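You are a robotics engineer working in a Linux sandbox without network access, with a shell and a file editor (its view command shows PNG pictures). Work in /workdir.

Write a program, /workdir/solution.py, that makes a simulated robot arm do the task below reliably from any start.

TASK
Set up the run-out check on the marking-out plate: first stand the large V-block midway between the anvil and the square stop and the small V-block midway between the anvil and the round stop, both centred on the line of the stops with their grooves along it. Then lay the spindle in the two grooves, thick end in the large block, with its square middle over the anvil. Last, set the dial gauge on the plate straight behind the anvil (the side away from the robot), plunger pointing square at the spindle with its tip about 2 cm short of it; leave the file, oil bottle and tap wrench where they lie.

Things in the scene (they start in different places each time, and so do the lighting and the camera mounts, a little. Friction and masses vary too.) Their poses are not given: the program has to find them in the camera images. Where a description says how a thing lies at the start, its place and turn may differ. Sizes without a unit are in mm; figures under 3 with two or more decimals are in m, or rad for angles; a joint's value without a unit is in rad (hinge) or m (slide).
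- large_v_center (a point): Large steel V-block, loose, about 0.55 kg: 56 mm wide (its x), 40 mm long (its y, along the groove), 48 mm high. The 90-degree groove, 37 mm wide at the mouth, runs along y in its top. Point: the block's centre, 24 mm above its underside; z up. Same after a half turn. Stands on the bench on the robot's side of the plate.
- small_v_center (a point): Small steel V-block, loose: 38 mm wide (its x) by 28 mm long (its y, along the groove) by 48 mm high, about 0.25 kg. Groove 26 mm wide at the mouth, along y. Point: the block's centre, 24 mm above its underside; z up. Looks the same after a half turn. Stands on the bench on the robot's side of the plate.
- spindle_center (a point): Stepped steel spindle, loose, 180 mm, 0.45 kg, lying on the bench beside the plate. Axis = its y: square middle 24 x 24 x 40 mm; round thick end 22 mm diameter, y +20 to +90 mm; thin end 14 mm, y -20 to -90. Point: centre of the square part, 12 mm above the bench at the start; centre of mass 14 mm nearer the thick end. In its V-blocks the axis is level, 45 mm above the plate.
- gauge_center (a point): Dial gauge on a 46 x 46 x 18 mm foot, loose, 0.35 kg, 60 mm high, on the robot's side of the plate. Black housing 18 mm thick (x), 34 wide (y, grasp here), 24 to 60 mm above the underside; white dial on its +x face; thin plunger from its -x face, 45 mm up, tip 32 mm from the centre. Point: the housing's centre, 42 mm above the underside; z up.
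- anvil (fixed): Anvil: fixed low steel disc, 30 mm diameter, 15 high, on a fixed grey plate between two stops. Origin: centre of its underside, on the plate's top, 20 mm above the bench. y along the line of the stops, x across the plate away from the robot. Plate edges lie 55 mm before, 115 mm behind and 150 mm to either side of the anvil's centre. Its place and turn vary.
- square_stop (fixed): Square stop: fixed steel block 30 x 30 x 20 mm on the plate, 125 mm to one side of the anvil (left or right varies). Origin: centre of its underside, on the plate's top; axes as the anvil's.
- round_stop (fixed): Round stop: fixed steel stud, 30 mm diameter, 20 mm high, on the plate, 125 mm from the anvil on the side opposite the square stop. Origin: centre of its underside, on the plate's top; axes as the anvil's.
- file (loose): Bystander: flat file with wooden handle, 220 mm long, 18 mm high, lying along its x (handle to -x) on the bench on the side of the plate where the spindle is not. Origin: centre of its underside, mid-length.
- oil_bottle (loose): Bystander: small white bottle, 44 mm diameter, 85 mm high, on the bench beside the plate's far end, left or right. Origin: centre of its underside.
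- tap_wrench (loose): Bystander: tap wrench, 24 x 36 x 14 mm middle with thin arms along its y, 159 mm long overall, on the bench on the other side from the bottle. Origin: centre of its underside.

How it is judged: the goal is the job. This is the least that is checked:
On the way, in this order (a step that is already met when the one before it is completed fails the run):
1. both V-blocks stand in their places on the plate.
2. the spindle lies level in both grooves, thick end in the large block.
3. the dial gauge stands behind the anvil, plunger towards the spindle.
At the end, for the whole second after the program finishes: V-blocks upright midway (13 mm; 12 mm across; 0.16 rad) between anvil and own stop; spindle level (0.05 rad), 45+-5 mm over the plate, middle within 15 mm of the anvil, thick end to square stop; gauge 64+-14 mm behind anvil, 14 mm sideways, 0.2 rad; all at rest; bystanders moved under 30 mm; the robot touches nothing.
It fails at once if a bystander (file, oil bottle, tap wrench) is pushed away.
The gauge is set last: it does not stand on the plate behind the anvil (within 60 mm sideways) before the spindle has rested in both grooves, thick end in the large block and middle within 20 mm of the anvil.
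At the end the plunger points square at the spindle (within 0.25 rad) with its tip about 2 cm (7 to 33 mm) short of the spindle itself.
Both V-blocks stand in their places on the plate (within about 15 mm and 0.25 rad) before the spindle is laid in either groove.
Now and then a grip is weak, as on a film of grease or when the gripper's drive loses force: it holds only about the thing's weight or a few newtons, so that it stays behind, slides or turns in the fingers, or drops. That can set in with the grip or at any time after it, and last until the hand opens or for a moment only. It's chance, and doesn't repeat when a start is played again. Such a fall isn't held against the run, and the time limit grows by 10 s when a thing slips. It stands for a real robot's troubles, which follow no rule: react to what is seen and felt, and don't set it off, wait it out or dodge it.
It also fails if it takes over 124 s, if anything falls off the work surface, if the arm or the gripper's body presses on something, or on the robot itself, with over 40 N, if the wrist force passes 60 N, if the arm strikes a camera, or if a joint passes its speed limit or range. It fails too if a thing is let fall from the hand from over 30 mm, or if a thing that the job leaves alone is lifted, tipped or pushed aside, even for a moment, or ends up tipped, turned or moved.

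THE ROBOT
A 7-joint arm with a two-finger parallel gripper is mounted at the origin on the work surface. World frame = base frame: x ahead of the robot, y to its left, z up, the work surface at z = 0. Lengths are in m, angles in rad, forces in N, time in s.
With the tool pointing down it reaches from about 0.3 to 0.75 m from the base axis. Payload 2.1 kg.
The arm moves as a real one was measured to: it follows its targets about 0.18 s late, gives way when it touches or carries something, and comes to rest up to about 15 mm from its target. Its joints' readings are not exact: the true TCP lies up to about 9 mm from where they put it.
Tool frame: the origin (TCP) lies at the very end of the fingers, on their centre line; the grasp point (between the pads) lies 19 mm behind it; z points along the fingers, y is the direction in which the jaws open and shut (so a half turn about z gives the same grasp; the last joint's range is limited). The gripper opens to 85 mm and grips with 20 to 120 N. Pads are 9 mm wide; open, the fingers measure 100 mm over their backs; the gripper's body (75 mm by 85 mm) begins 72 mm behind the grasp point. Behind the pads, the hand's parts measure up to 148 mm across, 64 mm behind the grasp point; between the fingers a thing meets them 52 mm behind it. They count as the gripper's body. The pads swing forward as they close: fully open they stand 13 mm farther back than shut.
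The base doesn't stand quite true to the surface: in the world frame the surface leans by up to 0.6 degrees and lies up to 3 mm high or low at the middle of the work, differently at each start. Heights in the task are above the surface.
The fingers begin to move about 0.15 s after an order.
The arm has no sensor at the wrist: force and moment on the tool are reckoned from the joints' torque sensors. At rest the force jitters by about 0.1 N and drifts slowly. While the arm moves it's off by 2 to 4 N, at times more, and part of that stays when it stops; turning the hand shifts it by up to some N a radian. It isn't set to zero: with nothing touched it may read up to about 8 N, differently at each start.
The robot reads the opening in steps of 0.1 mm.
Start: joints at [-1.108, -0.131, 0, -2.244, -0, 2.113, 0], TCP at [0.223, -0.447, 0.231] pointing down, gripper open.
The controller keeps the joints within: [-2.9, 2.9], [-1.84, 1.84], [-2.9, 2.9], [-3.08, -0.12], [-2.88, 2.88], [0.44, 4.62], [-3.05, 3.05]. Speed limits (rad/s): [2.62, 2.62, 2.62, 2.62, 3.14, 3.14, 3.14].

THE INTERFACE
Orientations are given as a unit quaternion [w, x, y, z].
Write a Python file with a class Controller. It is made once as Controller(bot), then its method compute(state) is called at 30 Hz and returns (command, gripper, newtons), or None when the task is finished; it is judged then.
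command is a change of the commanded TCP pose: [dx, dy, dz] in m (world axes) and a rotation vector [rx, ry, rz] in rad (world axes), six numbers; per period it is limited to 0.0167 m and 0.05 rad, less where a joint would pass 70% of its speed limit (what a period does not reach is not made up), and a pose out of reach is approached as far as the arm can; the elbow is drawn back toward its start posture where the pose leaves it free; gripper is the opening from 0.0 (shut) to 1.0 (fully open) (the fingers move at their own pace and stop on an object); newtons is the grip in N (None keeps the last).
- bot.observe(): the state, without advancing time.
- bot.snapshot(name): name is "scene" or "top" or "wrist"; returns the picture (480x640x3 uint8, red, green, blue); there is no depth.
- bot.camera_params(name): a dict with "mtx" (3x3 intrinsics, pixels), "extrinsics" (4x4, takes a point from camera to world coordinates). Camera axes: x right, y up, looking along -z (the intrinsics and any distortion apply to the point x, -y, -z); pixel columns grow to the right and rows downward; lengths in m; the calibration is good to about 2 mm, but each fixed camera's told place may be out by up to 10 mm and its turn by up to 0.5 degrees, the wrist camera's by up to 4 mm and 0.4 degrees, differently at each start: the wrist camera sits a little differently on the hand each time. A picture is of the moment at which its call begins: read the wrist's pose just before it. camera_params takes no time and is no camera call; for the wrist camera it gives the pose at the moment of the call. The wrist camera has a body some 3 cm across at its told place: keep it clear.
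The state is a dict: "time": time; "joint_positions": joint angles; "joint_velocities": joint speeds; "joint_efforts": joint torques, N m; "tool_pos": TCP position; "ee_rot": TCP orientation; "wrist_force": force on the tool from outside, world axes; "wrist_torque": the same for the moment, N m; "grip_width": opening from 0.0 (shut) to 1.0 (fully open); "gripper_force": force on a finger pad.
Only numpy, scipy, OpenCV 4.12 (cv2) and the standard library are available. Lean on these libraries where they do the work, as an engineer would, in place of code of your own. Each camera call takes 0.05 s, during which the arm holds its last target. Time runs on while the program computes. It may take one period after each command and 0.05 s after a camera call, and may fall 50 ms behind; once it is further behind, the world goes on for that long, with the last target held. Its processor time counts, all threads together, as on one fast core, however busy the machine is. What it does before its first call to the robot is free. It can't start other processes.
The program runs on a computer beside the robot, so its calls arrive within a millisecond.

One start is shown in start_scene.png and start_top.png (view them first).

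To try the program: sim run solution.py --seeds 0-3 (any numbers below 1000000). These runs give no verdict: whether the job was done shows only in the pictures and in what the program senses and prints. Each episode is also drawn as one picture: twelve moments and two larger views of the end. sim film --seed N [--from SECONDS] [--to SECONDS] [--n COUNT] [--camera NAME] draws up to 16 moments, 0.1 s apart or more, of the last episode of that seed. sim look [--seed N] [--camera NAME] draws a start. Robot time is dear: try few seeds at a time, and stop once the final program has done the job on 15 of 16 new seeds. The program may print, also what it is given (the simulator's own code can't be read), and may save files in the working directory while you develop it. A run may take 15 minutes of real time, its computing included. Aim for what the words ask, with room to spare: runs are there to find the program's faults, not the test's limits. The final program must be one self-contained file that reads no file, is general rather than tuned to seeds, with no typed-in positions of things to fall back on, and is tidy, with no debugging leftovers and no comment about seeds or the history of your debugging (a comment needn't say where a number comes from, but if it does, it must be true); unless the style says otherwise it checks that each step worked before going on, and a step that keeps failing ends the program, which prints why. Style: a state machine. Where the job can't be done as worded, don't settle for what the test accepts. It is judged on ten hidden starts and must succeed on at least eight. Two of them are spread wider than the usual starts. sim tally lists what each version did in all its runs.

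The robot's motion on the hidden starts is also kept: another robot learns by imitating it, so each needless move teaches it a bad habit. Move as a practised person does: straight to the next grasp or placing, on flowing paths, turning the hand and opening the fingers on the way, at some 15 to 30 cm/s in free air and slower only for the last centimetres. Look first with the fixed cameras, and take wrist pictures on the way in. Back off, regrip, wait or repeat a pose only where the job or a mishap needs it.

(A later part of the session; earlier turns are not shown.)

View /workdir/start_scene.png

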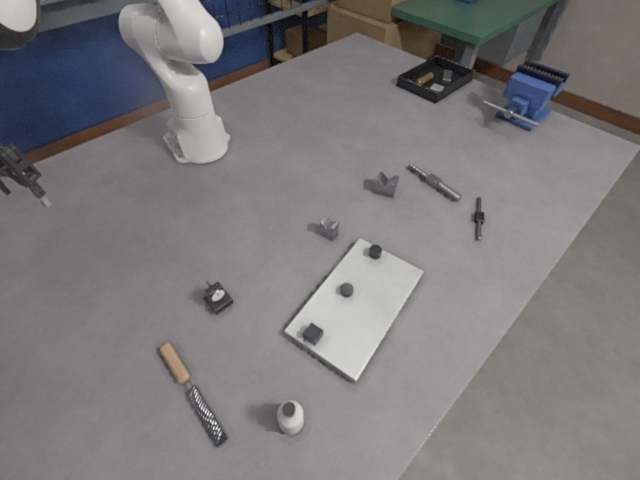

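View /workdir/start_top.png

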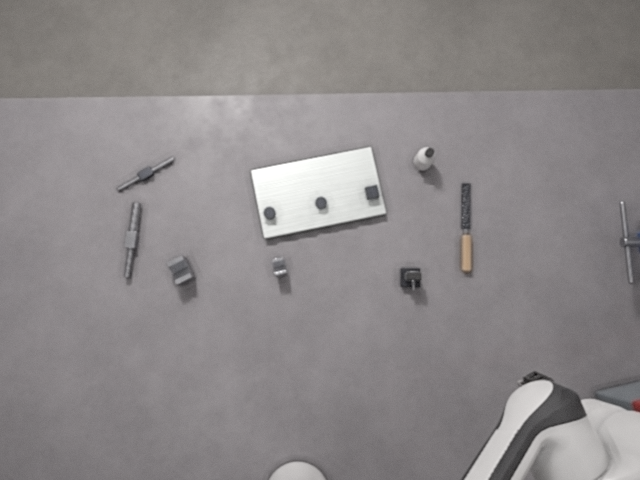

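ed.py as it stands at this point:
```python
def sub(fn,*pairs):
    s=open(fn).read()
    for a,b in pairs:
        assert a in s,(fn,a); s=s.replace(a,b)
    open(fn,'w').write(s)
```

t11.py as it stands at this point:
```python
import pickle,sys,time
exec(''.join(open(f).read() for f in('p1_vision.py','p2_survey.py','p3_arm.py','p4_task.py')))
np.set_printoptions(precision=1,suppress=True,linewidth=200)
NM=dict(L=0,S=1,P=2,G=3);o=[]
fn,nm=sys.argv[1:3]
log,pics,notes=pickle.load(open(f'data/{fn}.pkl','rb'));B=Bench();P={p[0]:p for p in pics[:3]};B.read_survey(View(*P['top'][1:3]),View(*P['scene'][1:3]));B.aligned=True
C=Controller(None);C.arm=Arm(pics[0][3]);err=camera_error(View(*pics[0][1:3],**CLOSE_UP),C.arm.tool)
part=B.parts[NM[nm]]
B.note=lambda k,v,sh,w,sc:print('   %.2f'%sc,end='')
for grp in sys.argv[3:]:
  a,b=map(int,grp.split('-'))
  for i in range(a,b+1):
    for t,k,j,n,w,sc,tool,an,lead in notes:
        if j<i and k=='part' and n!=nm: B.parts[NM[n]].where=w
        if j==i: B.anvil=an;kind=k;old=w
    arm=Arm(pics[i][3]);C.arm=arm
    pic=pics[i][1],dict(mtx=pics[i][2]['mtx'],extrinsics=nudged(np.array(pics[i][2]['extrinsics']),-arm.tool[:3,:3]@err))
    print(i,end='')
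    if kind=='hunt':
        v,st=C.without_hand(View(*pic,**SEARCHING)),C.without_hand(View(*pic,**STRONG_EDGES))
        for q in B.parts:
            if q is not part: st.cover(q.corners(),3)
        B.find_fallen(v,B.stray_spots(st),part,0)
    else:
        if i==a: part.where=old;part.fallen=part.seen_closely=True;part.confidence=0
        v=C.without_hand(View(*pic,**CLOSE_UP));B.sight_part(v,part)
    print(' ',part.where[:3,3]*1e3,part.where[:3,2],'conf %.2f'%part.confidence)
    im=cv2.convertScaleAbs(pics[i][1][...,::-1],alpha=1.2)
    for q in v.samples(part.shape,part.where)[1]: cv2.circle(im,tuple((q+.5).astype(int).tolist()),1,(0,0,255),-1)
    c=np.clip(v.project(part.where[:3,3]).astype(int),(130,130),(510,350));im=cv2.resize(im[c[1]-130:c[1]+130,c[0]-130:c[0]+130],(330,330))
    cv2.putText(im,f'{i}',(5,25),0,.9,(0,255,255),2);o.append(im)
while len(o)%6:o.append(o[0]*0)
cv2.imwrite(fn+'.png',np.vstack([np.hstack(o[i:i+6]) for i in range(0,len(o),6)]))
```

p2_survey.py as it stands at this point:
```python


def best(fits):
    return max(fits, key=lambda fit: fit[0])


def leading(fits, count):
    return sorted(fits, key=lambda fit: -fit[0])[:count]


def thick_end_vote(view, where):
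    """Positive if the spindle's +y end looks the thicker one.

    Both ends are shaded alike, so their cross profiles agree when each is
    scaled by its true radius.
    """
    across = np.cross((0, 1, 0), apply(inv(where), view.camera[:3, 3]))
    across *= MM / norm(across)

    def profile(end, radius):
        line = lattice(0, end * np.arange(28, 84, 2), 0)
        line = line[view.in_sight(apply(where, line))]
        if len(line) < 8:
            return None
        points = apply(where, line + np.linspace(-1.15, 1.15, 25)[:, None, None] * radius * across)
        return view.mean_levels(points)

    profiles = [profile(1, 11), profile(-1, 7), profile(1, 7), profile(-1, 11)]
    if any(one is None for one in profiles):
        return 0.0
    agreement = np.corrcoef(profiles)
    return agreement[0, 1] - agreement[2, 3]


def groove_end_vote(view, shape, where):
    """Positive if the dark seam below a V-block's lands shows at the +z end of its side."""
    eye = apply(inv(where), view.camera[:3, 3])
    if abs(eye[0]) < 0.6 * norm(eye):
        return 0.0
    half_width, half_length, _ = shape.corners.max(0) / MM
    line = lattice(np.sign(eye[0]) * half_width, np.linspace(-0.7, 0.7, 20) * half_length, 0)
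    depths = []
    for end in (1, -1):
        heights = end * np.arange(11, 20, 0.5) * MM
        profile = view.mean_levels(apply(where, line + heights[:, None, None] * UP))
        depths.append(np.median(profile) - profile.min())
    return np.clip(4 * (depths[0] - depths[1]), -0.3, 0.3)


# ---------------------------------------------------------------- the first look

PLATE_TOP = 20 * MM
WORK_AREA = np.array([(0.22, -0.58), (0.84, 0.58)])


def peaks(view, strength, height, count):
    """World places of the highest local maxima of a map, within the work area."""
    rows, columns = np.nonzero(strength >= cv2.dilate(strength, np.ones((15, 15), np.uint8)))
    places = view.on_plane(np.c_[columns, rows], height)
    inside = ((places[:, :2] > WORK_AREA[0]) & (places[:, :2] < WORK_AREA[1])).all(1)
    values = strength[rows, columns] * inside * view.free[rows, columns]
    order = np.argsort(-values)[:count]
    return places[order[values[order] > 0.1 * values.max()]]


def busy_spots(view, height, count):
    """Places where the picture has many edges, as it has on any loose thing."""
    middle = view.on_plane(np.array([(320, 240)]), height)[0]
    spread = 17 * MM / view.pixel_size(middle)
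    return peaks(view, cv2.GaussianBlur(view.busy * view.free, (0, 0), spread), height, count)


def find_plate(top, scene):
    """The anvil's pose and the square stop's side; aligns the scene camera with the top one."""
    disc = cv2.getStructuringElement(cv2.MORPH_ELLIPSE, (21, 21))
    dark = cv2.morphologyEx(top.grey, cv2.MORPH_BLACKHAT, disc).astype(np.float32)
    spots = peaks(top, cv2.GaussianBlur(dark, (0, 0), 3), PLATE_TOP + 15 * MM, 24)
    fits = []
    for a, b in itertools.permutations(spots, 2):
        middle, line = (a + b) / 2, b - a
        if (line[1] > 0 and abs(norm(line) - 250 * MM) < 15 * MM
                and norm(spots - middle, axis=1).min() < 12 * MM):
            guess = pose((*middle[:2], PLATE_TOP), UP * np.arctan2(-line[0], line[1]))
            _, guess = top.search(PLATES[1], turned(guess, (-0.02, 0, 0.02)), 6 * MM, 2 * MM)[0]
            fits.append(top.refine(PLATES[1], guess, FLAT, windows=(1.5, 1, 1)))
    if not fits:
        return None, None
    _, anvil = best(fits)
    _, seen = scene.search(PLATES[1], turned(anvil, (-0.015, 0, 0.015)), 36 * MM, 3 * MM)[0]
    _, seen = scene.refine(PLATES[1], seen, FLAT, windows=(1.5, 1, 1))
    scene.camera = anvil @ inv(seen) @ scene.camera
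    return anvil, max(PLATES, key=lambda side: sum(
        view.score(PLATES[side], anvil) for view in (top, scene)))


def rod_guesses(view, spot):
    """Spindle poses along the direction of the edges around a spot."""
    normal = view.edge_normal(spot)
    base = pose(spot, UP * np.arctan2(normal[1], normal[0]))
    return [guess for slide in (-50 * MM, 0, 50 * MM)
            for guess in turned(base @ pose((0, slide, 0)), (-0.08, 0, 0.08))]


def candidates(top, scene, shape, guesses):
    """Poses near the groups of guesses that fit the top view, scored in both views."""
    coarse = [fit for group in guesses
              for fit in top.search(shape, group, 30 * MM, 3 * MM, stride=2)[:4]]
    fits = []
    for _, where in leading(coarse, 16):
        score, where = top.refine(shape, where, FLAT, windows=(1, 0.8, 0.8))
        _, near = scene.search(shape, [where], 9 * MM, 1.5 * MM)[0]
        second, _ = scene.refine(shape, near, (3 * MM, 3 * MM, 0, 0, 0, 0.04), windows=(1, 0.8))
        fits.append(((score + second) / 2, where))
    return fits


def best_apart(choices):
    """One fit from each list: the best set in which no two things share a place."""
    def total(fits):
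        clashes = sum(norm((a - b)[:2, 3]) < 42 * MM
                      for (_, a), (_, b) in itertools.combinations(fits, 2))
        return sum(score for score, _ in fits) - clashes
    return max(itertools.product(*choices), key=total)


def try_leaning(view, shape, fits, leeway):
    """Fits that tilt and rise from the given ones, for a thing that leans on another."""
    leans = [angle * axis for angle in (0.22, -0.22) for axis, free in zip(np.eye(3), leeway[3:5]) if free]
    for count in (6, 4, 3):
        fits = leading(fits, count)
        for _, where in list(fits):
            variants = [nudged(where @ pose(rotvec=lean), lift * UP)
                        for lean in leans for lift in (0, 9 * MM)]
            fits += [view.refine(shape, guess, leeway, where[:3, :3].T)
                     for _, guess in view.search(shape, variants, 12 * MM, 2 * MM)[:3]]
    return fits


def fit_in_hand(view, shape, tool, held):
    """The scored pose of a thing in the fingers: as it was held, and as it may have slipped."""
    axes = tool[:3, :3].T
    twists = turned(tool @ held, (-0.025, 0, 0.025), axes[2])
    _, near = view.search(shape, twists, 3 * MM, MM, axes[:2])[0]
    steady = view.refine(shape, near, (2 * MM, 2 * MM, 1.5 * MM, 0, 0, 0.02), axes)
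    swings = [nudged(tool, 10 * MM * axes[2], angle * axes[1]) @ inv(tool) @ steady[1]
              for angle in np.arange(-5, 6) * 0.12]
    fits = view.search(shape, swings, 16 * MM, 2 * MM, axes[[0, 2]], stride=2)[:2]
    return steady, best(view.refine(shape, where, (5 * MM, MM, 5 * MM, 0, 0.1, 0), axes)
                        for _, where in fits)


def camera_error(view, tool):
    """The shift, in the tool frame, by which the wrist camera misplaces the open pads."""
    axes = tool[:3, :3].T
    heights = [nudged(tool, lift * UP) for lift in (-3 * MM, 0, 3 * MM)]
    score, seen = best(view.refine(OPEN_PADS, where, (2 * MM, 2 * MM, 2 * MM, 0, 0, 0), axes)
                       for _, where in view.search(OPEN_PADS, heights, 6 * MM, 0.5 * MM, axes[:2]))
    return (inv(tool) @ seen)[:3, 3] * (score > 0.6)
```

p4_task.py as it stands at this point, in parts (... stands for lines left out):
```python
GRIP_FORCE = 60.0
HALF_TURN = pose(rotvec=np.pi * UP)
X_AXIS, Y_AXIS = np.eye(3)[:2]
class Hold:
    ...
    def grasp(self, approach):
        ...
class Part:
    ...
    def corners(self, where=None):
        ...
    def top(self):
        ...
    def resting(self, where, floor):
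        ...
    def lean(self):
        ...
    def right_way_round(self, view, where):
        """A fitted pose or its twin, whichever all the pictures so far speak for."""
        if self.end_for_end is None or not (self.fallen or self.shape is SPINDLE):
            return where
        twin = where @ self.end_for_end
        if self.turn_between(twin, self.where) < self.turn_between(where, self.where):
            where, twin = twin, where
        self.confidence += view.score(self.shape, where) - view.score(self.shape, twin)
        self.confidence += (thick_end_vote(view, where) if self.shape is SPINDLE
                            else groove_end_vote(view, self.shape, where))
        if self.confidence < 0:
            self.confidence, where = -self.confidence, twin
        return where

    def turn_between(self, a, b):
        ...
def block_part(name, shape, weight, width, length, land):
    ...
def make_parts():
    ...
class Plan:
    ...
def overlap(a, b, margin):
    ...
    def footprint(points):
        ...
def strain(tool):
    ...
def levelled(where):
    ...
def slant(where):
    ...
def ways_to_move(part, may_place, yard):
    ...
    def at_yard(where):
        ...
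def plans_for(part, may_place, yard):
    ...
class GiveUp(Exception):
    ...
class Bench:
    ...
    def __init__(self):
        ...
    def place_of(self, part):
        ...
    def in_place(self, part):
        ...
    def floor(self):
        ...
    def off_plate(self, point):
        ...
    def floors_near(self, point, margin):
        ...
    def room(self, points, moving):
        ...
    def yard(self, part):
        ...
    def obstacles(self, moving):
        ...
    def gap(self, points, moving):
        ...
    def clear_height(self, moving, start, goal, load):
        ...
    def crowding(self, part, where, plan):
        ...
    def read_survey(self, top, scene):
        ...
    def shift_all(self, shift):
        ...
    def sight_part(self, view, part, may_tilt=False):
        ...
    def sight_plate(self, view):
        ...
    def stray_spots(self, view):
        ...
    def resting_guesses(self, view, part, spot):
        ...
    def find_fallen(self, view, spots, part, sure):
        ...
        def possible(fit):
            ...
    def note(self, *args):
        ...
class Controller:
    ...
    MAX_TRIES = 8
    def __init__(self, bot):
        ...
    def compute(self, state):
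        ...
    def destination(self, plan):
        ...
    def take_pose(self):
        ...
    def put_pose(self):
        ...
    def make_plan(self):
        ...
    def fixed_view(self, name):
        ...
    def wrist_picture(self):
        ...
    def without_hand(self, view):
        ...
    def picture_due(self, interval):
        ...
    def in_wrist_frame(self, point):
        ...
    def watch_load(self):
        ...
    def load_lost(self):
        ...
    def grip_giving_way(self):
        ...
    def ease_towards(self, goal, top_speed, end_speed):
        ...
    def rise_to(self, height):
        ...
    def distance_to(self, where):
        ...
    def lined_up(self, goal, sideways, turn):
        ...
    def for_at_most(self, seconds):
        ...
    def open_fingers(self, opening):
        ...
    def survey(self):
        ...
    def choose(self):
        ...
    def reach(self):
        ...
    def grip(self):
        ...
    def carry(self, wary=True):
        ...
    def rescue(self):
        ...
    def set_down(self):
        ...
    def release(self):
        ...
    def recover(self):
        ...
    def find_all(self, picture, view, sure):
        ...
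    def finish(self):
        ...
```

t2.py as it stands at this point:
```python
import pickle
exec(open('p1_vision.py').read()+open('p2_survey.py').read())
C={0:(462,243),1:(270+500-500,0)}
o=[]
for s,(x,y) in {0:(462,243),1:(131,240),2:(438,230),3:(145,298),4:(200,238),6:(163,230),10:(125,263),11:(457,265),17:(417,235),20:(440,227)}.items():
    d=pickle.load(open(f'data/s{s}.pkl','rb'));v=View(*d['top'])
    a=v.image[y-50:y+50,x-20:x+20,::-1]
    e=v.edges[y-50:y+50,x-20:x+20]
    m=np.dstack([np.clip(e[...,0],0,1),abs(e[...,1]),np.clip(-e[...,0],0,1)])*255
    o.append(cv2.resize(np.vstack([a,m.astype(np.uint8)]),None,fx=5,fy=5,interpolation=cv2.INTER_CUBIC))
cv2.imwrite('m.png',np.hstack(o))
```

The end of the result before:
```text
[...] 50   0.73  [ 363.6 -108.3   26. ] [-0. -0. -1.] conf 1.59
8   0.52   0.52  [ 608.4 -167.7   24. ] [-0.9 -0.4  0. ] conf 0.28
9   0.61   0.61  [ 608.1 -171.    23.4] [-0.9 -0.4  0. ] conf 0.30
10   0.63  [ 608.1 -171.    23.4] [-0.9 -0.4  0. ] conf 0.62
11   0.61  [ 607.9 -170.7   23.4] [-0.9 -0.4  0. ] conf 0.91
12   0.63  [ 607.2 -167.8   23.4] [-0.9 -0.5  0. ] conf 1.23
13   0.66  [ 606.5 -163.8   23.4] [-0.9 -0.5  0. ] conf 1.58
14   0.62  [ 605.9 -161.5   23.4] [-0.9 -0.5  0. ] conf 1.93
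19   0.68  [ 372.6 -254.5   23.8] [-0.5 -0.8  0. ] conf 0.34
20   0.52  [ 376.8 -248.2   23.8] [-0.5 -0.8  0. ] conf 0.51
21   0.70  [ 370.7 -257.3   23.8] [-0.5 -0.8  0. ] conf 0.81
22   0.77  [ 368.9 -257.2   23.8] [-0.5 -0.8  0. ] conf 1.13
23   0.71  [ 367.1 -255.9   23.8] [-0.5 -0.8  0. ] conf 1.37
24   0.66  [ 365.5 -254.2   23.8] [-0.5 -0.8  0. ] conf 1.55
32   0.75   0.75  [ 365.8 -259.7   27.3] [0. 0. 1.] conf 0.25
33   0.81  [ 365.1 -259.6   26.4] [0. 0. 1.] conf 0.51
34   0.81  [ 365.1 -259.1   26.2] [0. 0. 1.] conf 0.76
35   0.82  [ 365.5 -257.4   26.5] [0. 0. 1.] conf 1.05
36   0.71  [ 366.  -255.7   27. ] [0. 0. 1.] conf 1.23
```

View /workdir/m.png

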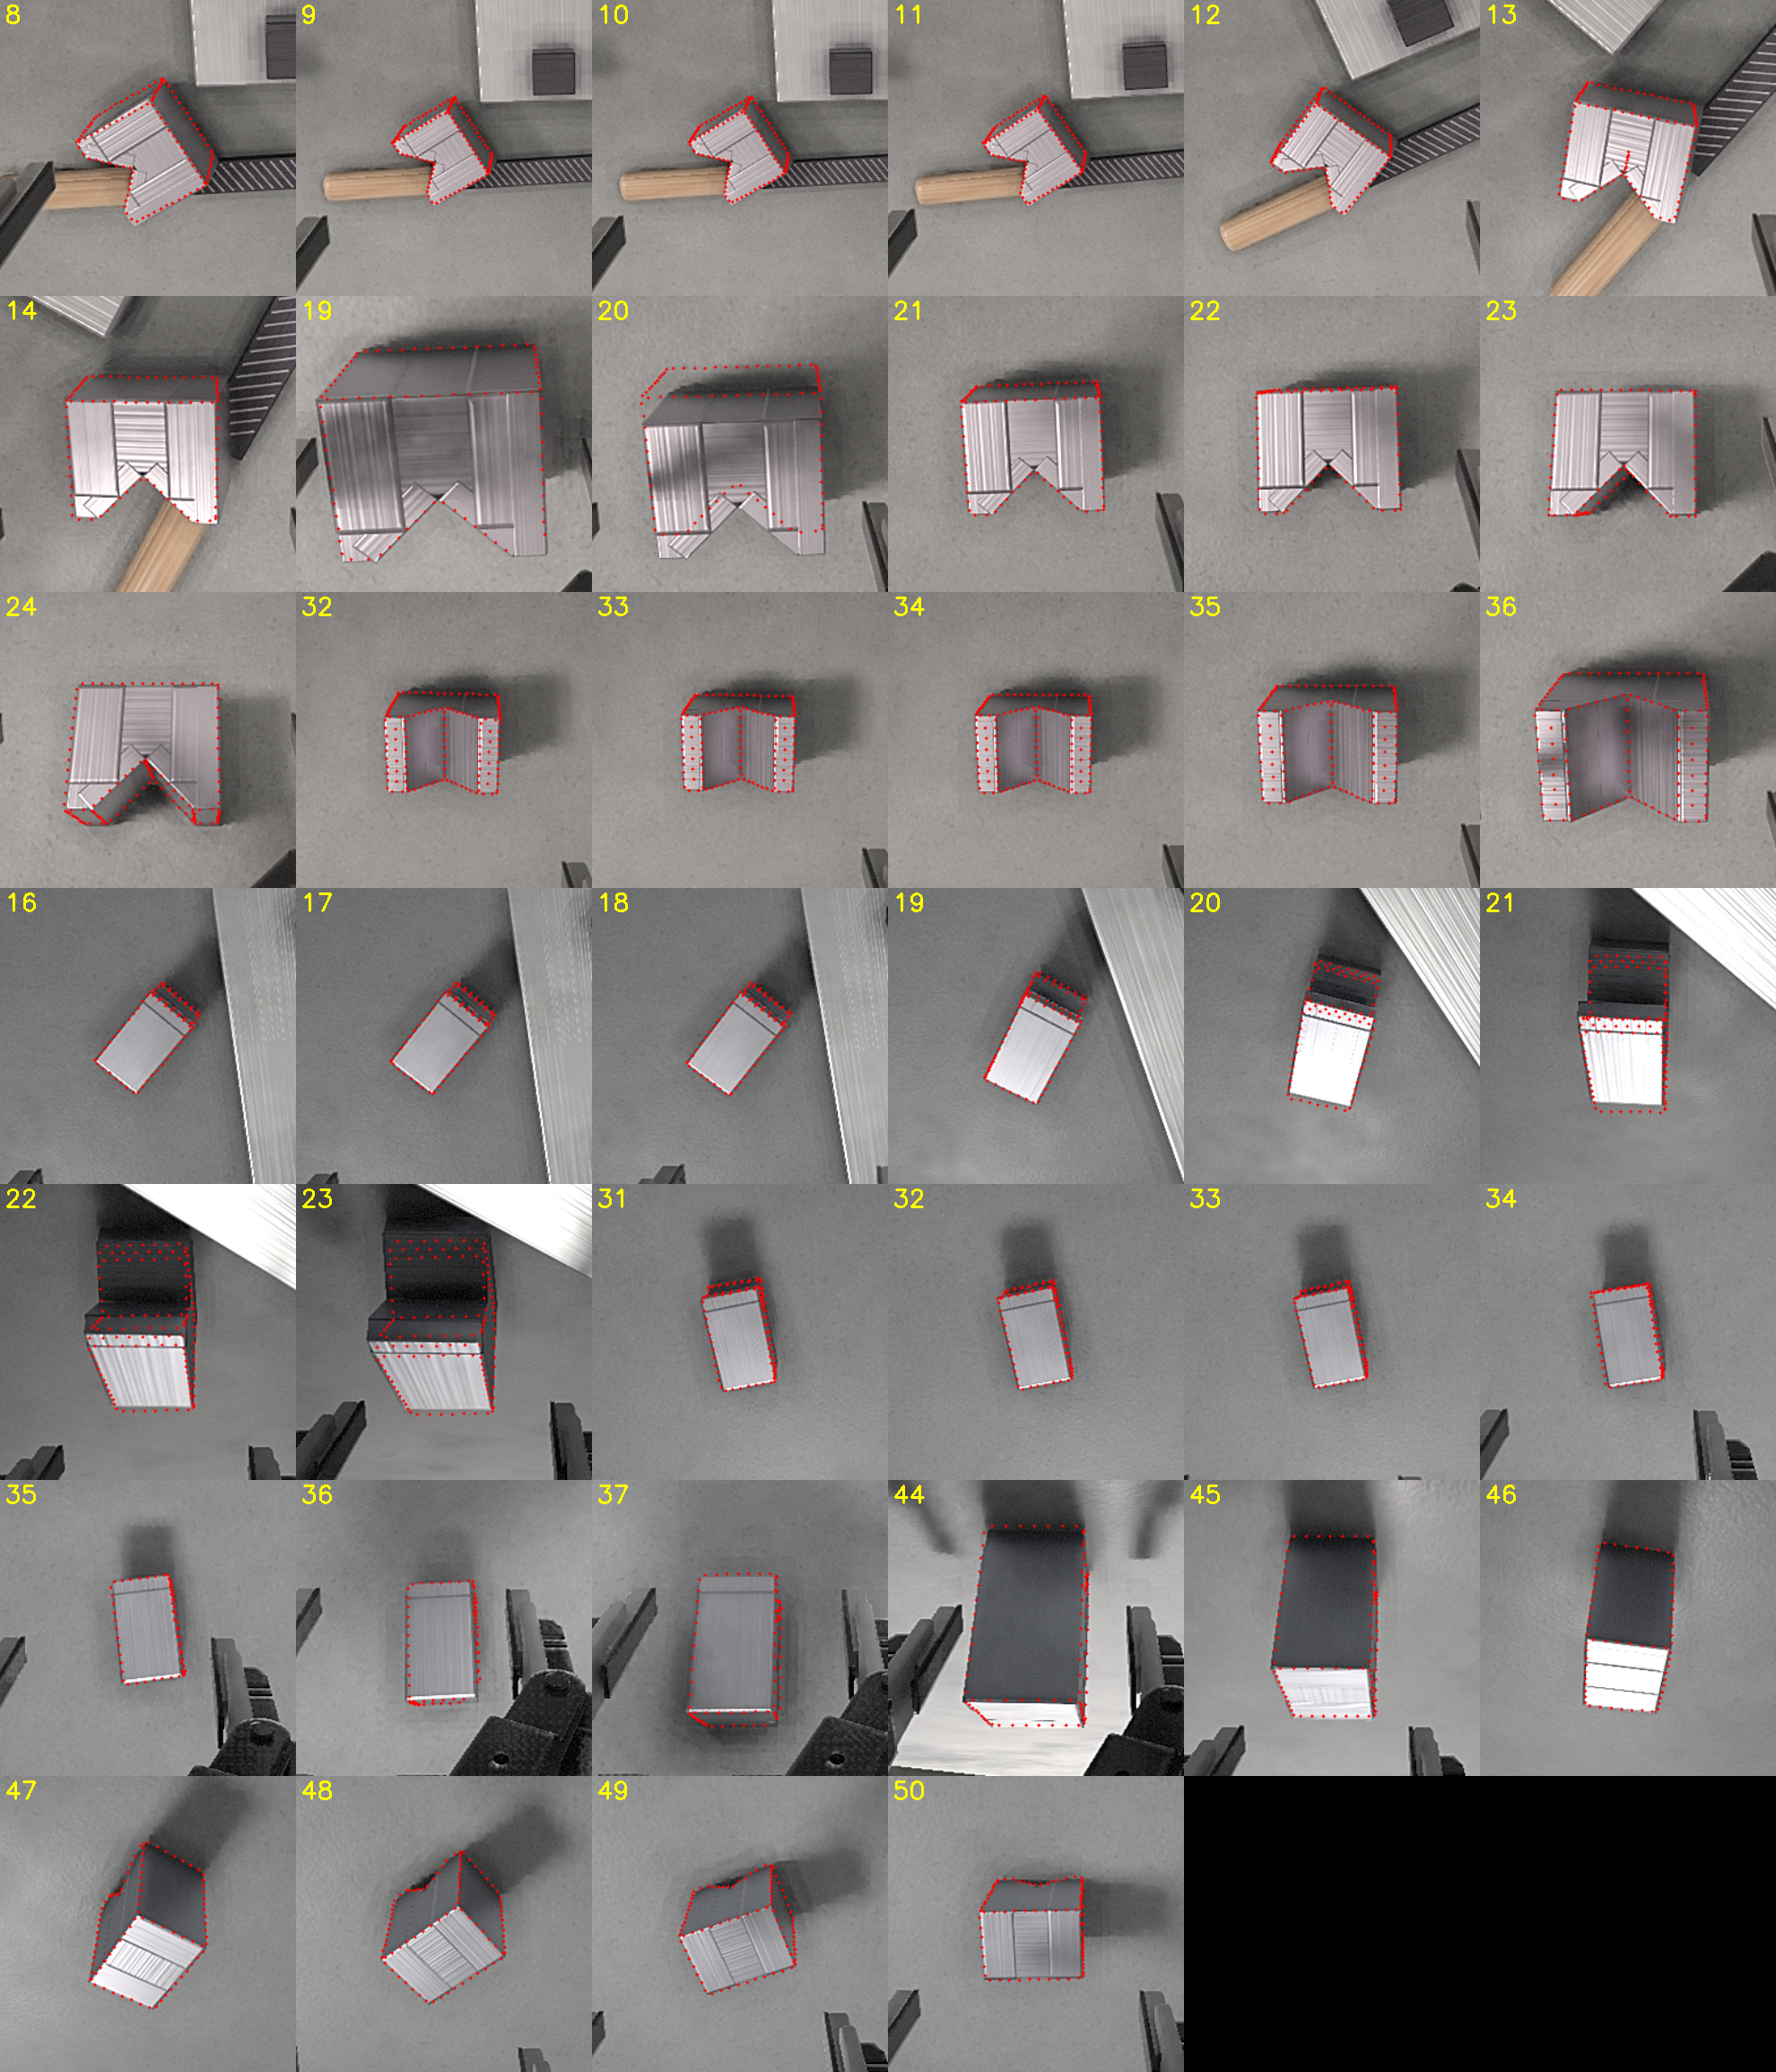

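```bash
cd /workdir; export OMP_NUM_THREADS=1; cat > e3.py <<'EOF'
from ed import sub
sub('p2_survey.py',("np.arange(11, 20, 0.5)","np.arange(9, 22, 0.5)"),
("depths.append(np.median(profile) - profile.min())","depths.append((np.minimum(profile[:-8], profile[8:]) - profile[4:-4]).max())"),
("np.clip(4 * (depths","np.clip(5 * (depths"))
sub('p4_task.py',("""        if self.confidence < 0:
            self.confidence, where = -self.confidence, twin
        return where
""","""        where = where if self.confidence >= 0 else twin
        self.confidence = min(abs(self.confidence), 0.8)
        return where
"""))
EOF
python3 e3.py; python3 t11.py drop8 S 16-20 31-33 44-47
cat > t13.py <<'EOF'
import pickle,sys,time
exec(''.join(open(f).read() for f in('p1_vision.py','p2_survey.py','p3_arm.py','p4_task.py')))
np.set_printoptions(precision=1,suppress=True,linewidth=200)
o=[];_ba=best_apart
def best_apart(c):
    r=_ba(c);print(' '.join('%.2f/%.2f'%(s,max([0]+[q for q,v in cc if norm((v-w)[:2,3])>.03])) for (s,w),cc in zip(r,c)),end=' ');return r
for s in range(int(sys.argv[1]),int(sys.argv[2])):
    d=pickle.load(open(f'data/s{s}.pkl','rb'));B=Bench();t=time.time();print(s,end=' ')
    top=View(*d['top']);r=B.read_survey(top,View(*d['scene']))
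    print(r,'%.1fs'%(time.time()-t),'conf %.2f'%B.spindle.confidence,'P yaw %.2f'%yaw_of(B.spindle.where),'G yaw %.2f'%yaw_of(B.gauge.where),B.anvil[:2,3]*1e3,B.bottle[:2,3]*1e3,end=' ')
    C=Controller(None);C.bench=B;C.arm=Arm(d['st'])
    for p in B.parts:
        C.part=p;C.make_plan();print('%.0f'%C.plan.penalty,end=' ');C.arm.lead=to_vector(C.put_pose());p.old=p.where;p.where=C.destination(C.plan);p.placed=True
    print()
    im=cv2.resize(d['top'][0][...,::-1],None,fx=1.5,fy=1.5);top.free[:]=1
    for sh,w,c in [(p.shape,p.old,c) for p,c in zip(B.parts,[(0,0,255),(0,255,0),(255,0,0),(0,255,255)])]+[(BOTTLE,B.bottle,(255,0,255))]:
        cv2.polylines(im,[cv2.convexHull((top.project(apply(w,sh.corners*1.25))*1.5).astype(np.int32))],True,c,1)
    cv2.circle(im,tuple((top.project(apply(B.anvil,np.array([0,.125*B.square_side,.02])))*1.5).astype(int).tolist()),17,(255,255,0),1)
    c=(top.project(np.array([.56,0,0]))*1.5).astype(int);im=cv2.getRectSubPix(im,(660,380),(float(c[0]),float(c[1])))
    cv2.putText(im,str(s),(5,25),0,.9,(0,255,255),2);o.append(im)
cv2.imwrite(sys.argv[3],np.vstack([np.hstack(o[i:i+3]) for i in range(0,len(o),3)]))
EOF
python3 t13.py 0 15 m0.png > a.txt & python3 t13.py 15 30 m1.png > b.txt; wait; cat a.txt b.txt
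```

View /workdir/m0.png

View /workdir/m1.png

```text
16   0.68   0.68  [558.9  36.9  18.4] [0.7 0.8 0. ] conf 0.24
17   0.69  [558.7  37.   18.4] [0.7 0.8 0. ] conf 0.48
18   0.71  [558.7  37.   18.4] [0.7 0.8 0. ] conf 0.73
19   0.63  [559.1  37.6  18.4] [0.6 0.8 0. ] conf 0.80
20   0.65  [556.8  34.2  18.4] [0.7 0.8 0. ] conf 0.80
31   0.66   0.66  [444.7 -54.4  19.5] [ 0.6  0.8 -0. ] conf 0.27
32   0.66  [444.6 -54.7  19.5] [ 0.6  0.8 -0. ] conf 0.58
33   0.69  [444.7 -54.4  19.5] [ 0.6  0.8 -0. ] conf 0.80
44   0.70  [ 366.  -108.5   26. ] [-0.  0.  1.] conf 0.18
45   0.63  [ 366.1 -110.2   27.3] [-0.  0.  1.] conf 0.23
46   0.82  [ 366.2 -110.5   26.7] [-0.  0.  1.] conf 0.29
47   0.63  [ 365.7 -108.8   25.7] [-0.  0.  1.] conf 0.17
0 0.64/0.33 0.58/0.39 0.64/0.52 None 1.9s conf 0.54 P yaw -1.44 G yaw 0.18 [ 672.3 -108.5] [744.8 287.1] 0 0 0 0 
1 0.71/0.31 0.53/0.39 0.60/0.56 None 1.9s conf 0.19 P yaw -1.39 G yaw -0.39 [650.7 114.5] [ 733.2 -368.6] 0 0 0 0 
2 0.60/0.30 0.57/0.37 0.59/0.47 None 2.0s conf 0.26 P yaw -1.35 G yaw -0.40 [703.5 -68. ] [438.   83.4] 0 0 0 0 
3 0.56/0.31 0.52/0.44 0.69/0.50 None 1.7s conf 0.22 P yaw -1.79 G yaw -0.43 [621.4  89.5] [ 744.5 -315.2] 0 0 0 0 
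4 0.59/0.33 0.60/0.39 0.66/0.44 None 1.8s conf 0.53 P yaw -1.51 G yaw -0.05 [661.7 -39.3] [ 728.3 -348.4] 0 0 0 0 
5 0.64/0.33 0.58/0.42 0.59/0.54 None 1.6s conf 0.30 P yaw -1.60 G yaw 0.26 [683.1 -20.7] [734.9 383. ] 0 0 0 0 
6 0.68/0.33 0.58/0.40 0.66/0.48 None 1.7s conf 0.68 P yaw -1.29 G yaw -0.37 [693.4  21.3] [ 749.  -367.8] 0 0 0 0 
7 0.57/0.31 0.58/0.36 0.66/0.43 None 1.6s conf 0.32 P yaw -1.80 G yaw 0.05 [611.9  79.4] [ 677.6 -328.7] 0 0 0 0 
8 0.61/0.35 0.51/0.40 0.68/0.47 None 1.7s conf 0.39 P yaw -1.69 G yaw 0.15 [661.2 -24.6] [766.5 298.1] 0 0 0 0 
9 0.69/0.32 0.56/0.46 0.69/0.52 None 1.7s conf 0.11 P yaw -1.35 G yaw 0.42 [663.2 -16.8] [725.6 278.4] 0 0 0 0 
10 0.61/0.32 0.60/0.35 0.48/0.44 None 1.7s conf 0.03 P yaw -1.54 G yaw -0.04 [589.8  40.2] [ 682.6 -398.6] 0 0 0 0 
11 0.51/0.32 0.54/0.39 0.72/0.38 None 1.7s conf 0.80 P yaw -1.26 G yaw 0.39 [588.3 -36.7] [ 676.2 -303.3] 0 0 0 0 
12 0.55/0.32 0.55/0.32 0.72/0.38 None 1.7s conf 0.45 P yaw -1.80 G yaw -0.05 [599.8  24.3] [ 225.9 -571.6] 0 0 0 0 
13 0.65/0.27 0.58/0.45 0.55/0.52 None 1.7s conf 0.36 P yaw -1.52 G yaw 0.44 [611.  -90.3] [ 704.8 -345.6] 0 0 0 0 
14 0.59/0.33 0.54/0.41 0.64/0.42 None 1.7s conf 0.53 P yaw -1.37 G yaw -0.27 [679.1 114.4] [756.8 342.1] 0 0 0 0 
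15 0.61/0.34 0.47/0.33 0.66/0.42 None 1.9s conf 0.66 P yaw -1.73 G yaw -0.20 [666.4  -1.4] [ 718.2 -338.5] 0 0 0 0 
16 0.65/0.36 0.48/0.42 0.71/0.51 None 1.8s conf 0.43 P yaw -1.36 G yaw 0.17 [676.1 -52.9] [ 729.7 -355.6] 0 0 0 0 
17 0.67/0.32 0.57/0.43 0.52/0.55 None 1.8s conf 0.28 P yaw -1.78 G yaw -0.17 [660.6  18.2] [714.3 358.6] 0 0 0 0 
18 0.55/0.31 0.48/0.42 0.66/0.42 None 1.8s conf 0.38 P yaw -1.34 G yaw 0.07 [664.9 -51.9] [719.3 304.4] 0 0 0 0 
19 0.62/0.31 0.53/0.43 0.69/0.42 None 1.7s conf 0.30 P yaw -1.33 G yaw -0.16 [692.3 -28.1] [ 754.8 -306.7] 0 0 0 0 
20 0.58/0.35 0.47/0.42 0.70/0.47 None 1.7s conf 0.50 P yaw -1.47 G yaw 0.41 [694.1  25.9] [754.2 309.8] 0 0 0 0 
21 0.53/0.31 0.57/0.31 0.64/0.41 None 1.7s conf 0.10 P yaw -1.60 G yaw -0.04 [597.5  -7.3] [709.  345.1] 0 0 0 0 
22 0.51/0.31 0.63/0.39 0.67/0.39 None 1.6s conf 0.51 P yaw -1.42 G yaw 0.27 [638.6  52.7] [ 759.  -345.4] 0 0 0 0 
23 0.64/0.39 0.49/0.43 0.67/0.49 None 1.7s conf 0.29 P yaw -1.34 G yaw 0.15 [604.2 -64.4] [706.1 314.6] 0 0 0 0 
24 0.63/0.32 0.57/0.34 0.72/0.43 None 1.7s conf 0.27 P yaw -1.68 G yaw -0.01 [676.2  28. ] [707.9 356.9] 0 0 0 0 
25 0.59/0.36 0.50/0.42 0.71/0.47 None 1.7s conf 0.80 P yaw -1.37 G yaw -0.18 [687.7 -45.6] [ 710.2 -295.3] 0 0 0 0 
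26 0.64/0.31 0.51/0.41 0.65/0.50 None 1.7s conf 0.47 P yaw -1.48 G yaw 0.04 [640.5 -87. ] [740.1 282.9] 0 0 0 0 
27 0.58/0.29 0.59/0.35 0.70/0.43 None 1.7s conf 0.80 P yaw -1.88 G yaw 0.44 [679.3 -80.3] [ 739.8 -316.3] 0 0 0 0 
28 0.64/0.35 0.60/0.45 0.70/0.52 None 1.7s conf 0.45 P yaw -1.68 G yaw 0.43 [684.8 -24.6] [747.5 284.4] 0 0 0 0 
29 0.63/0.31 0.51/0.45 0.73/0.44 None 1.7s conf 0.21 P yaw -1.86 G yaw -0.20 [557.4  10.9] [428.   18.6] 0 0 0 0
```

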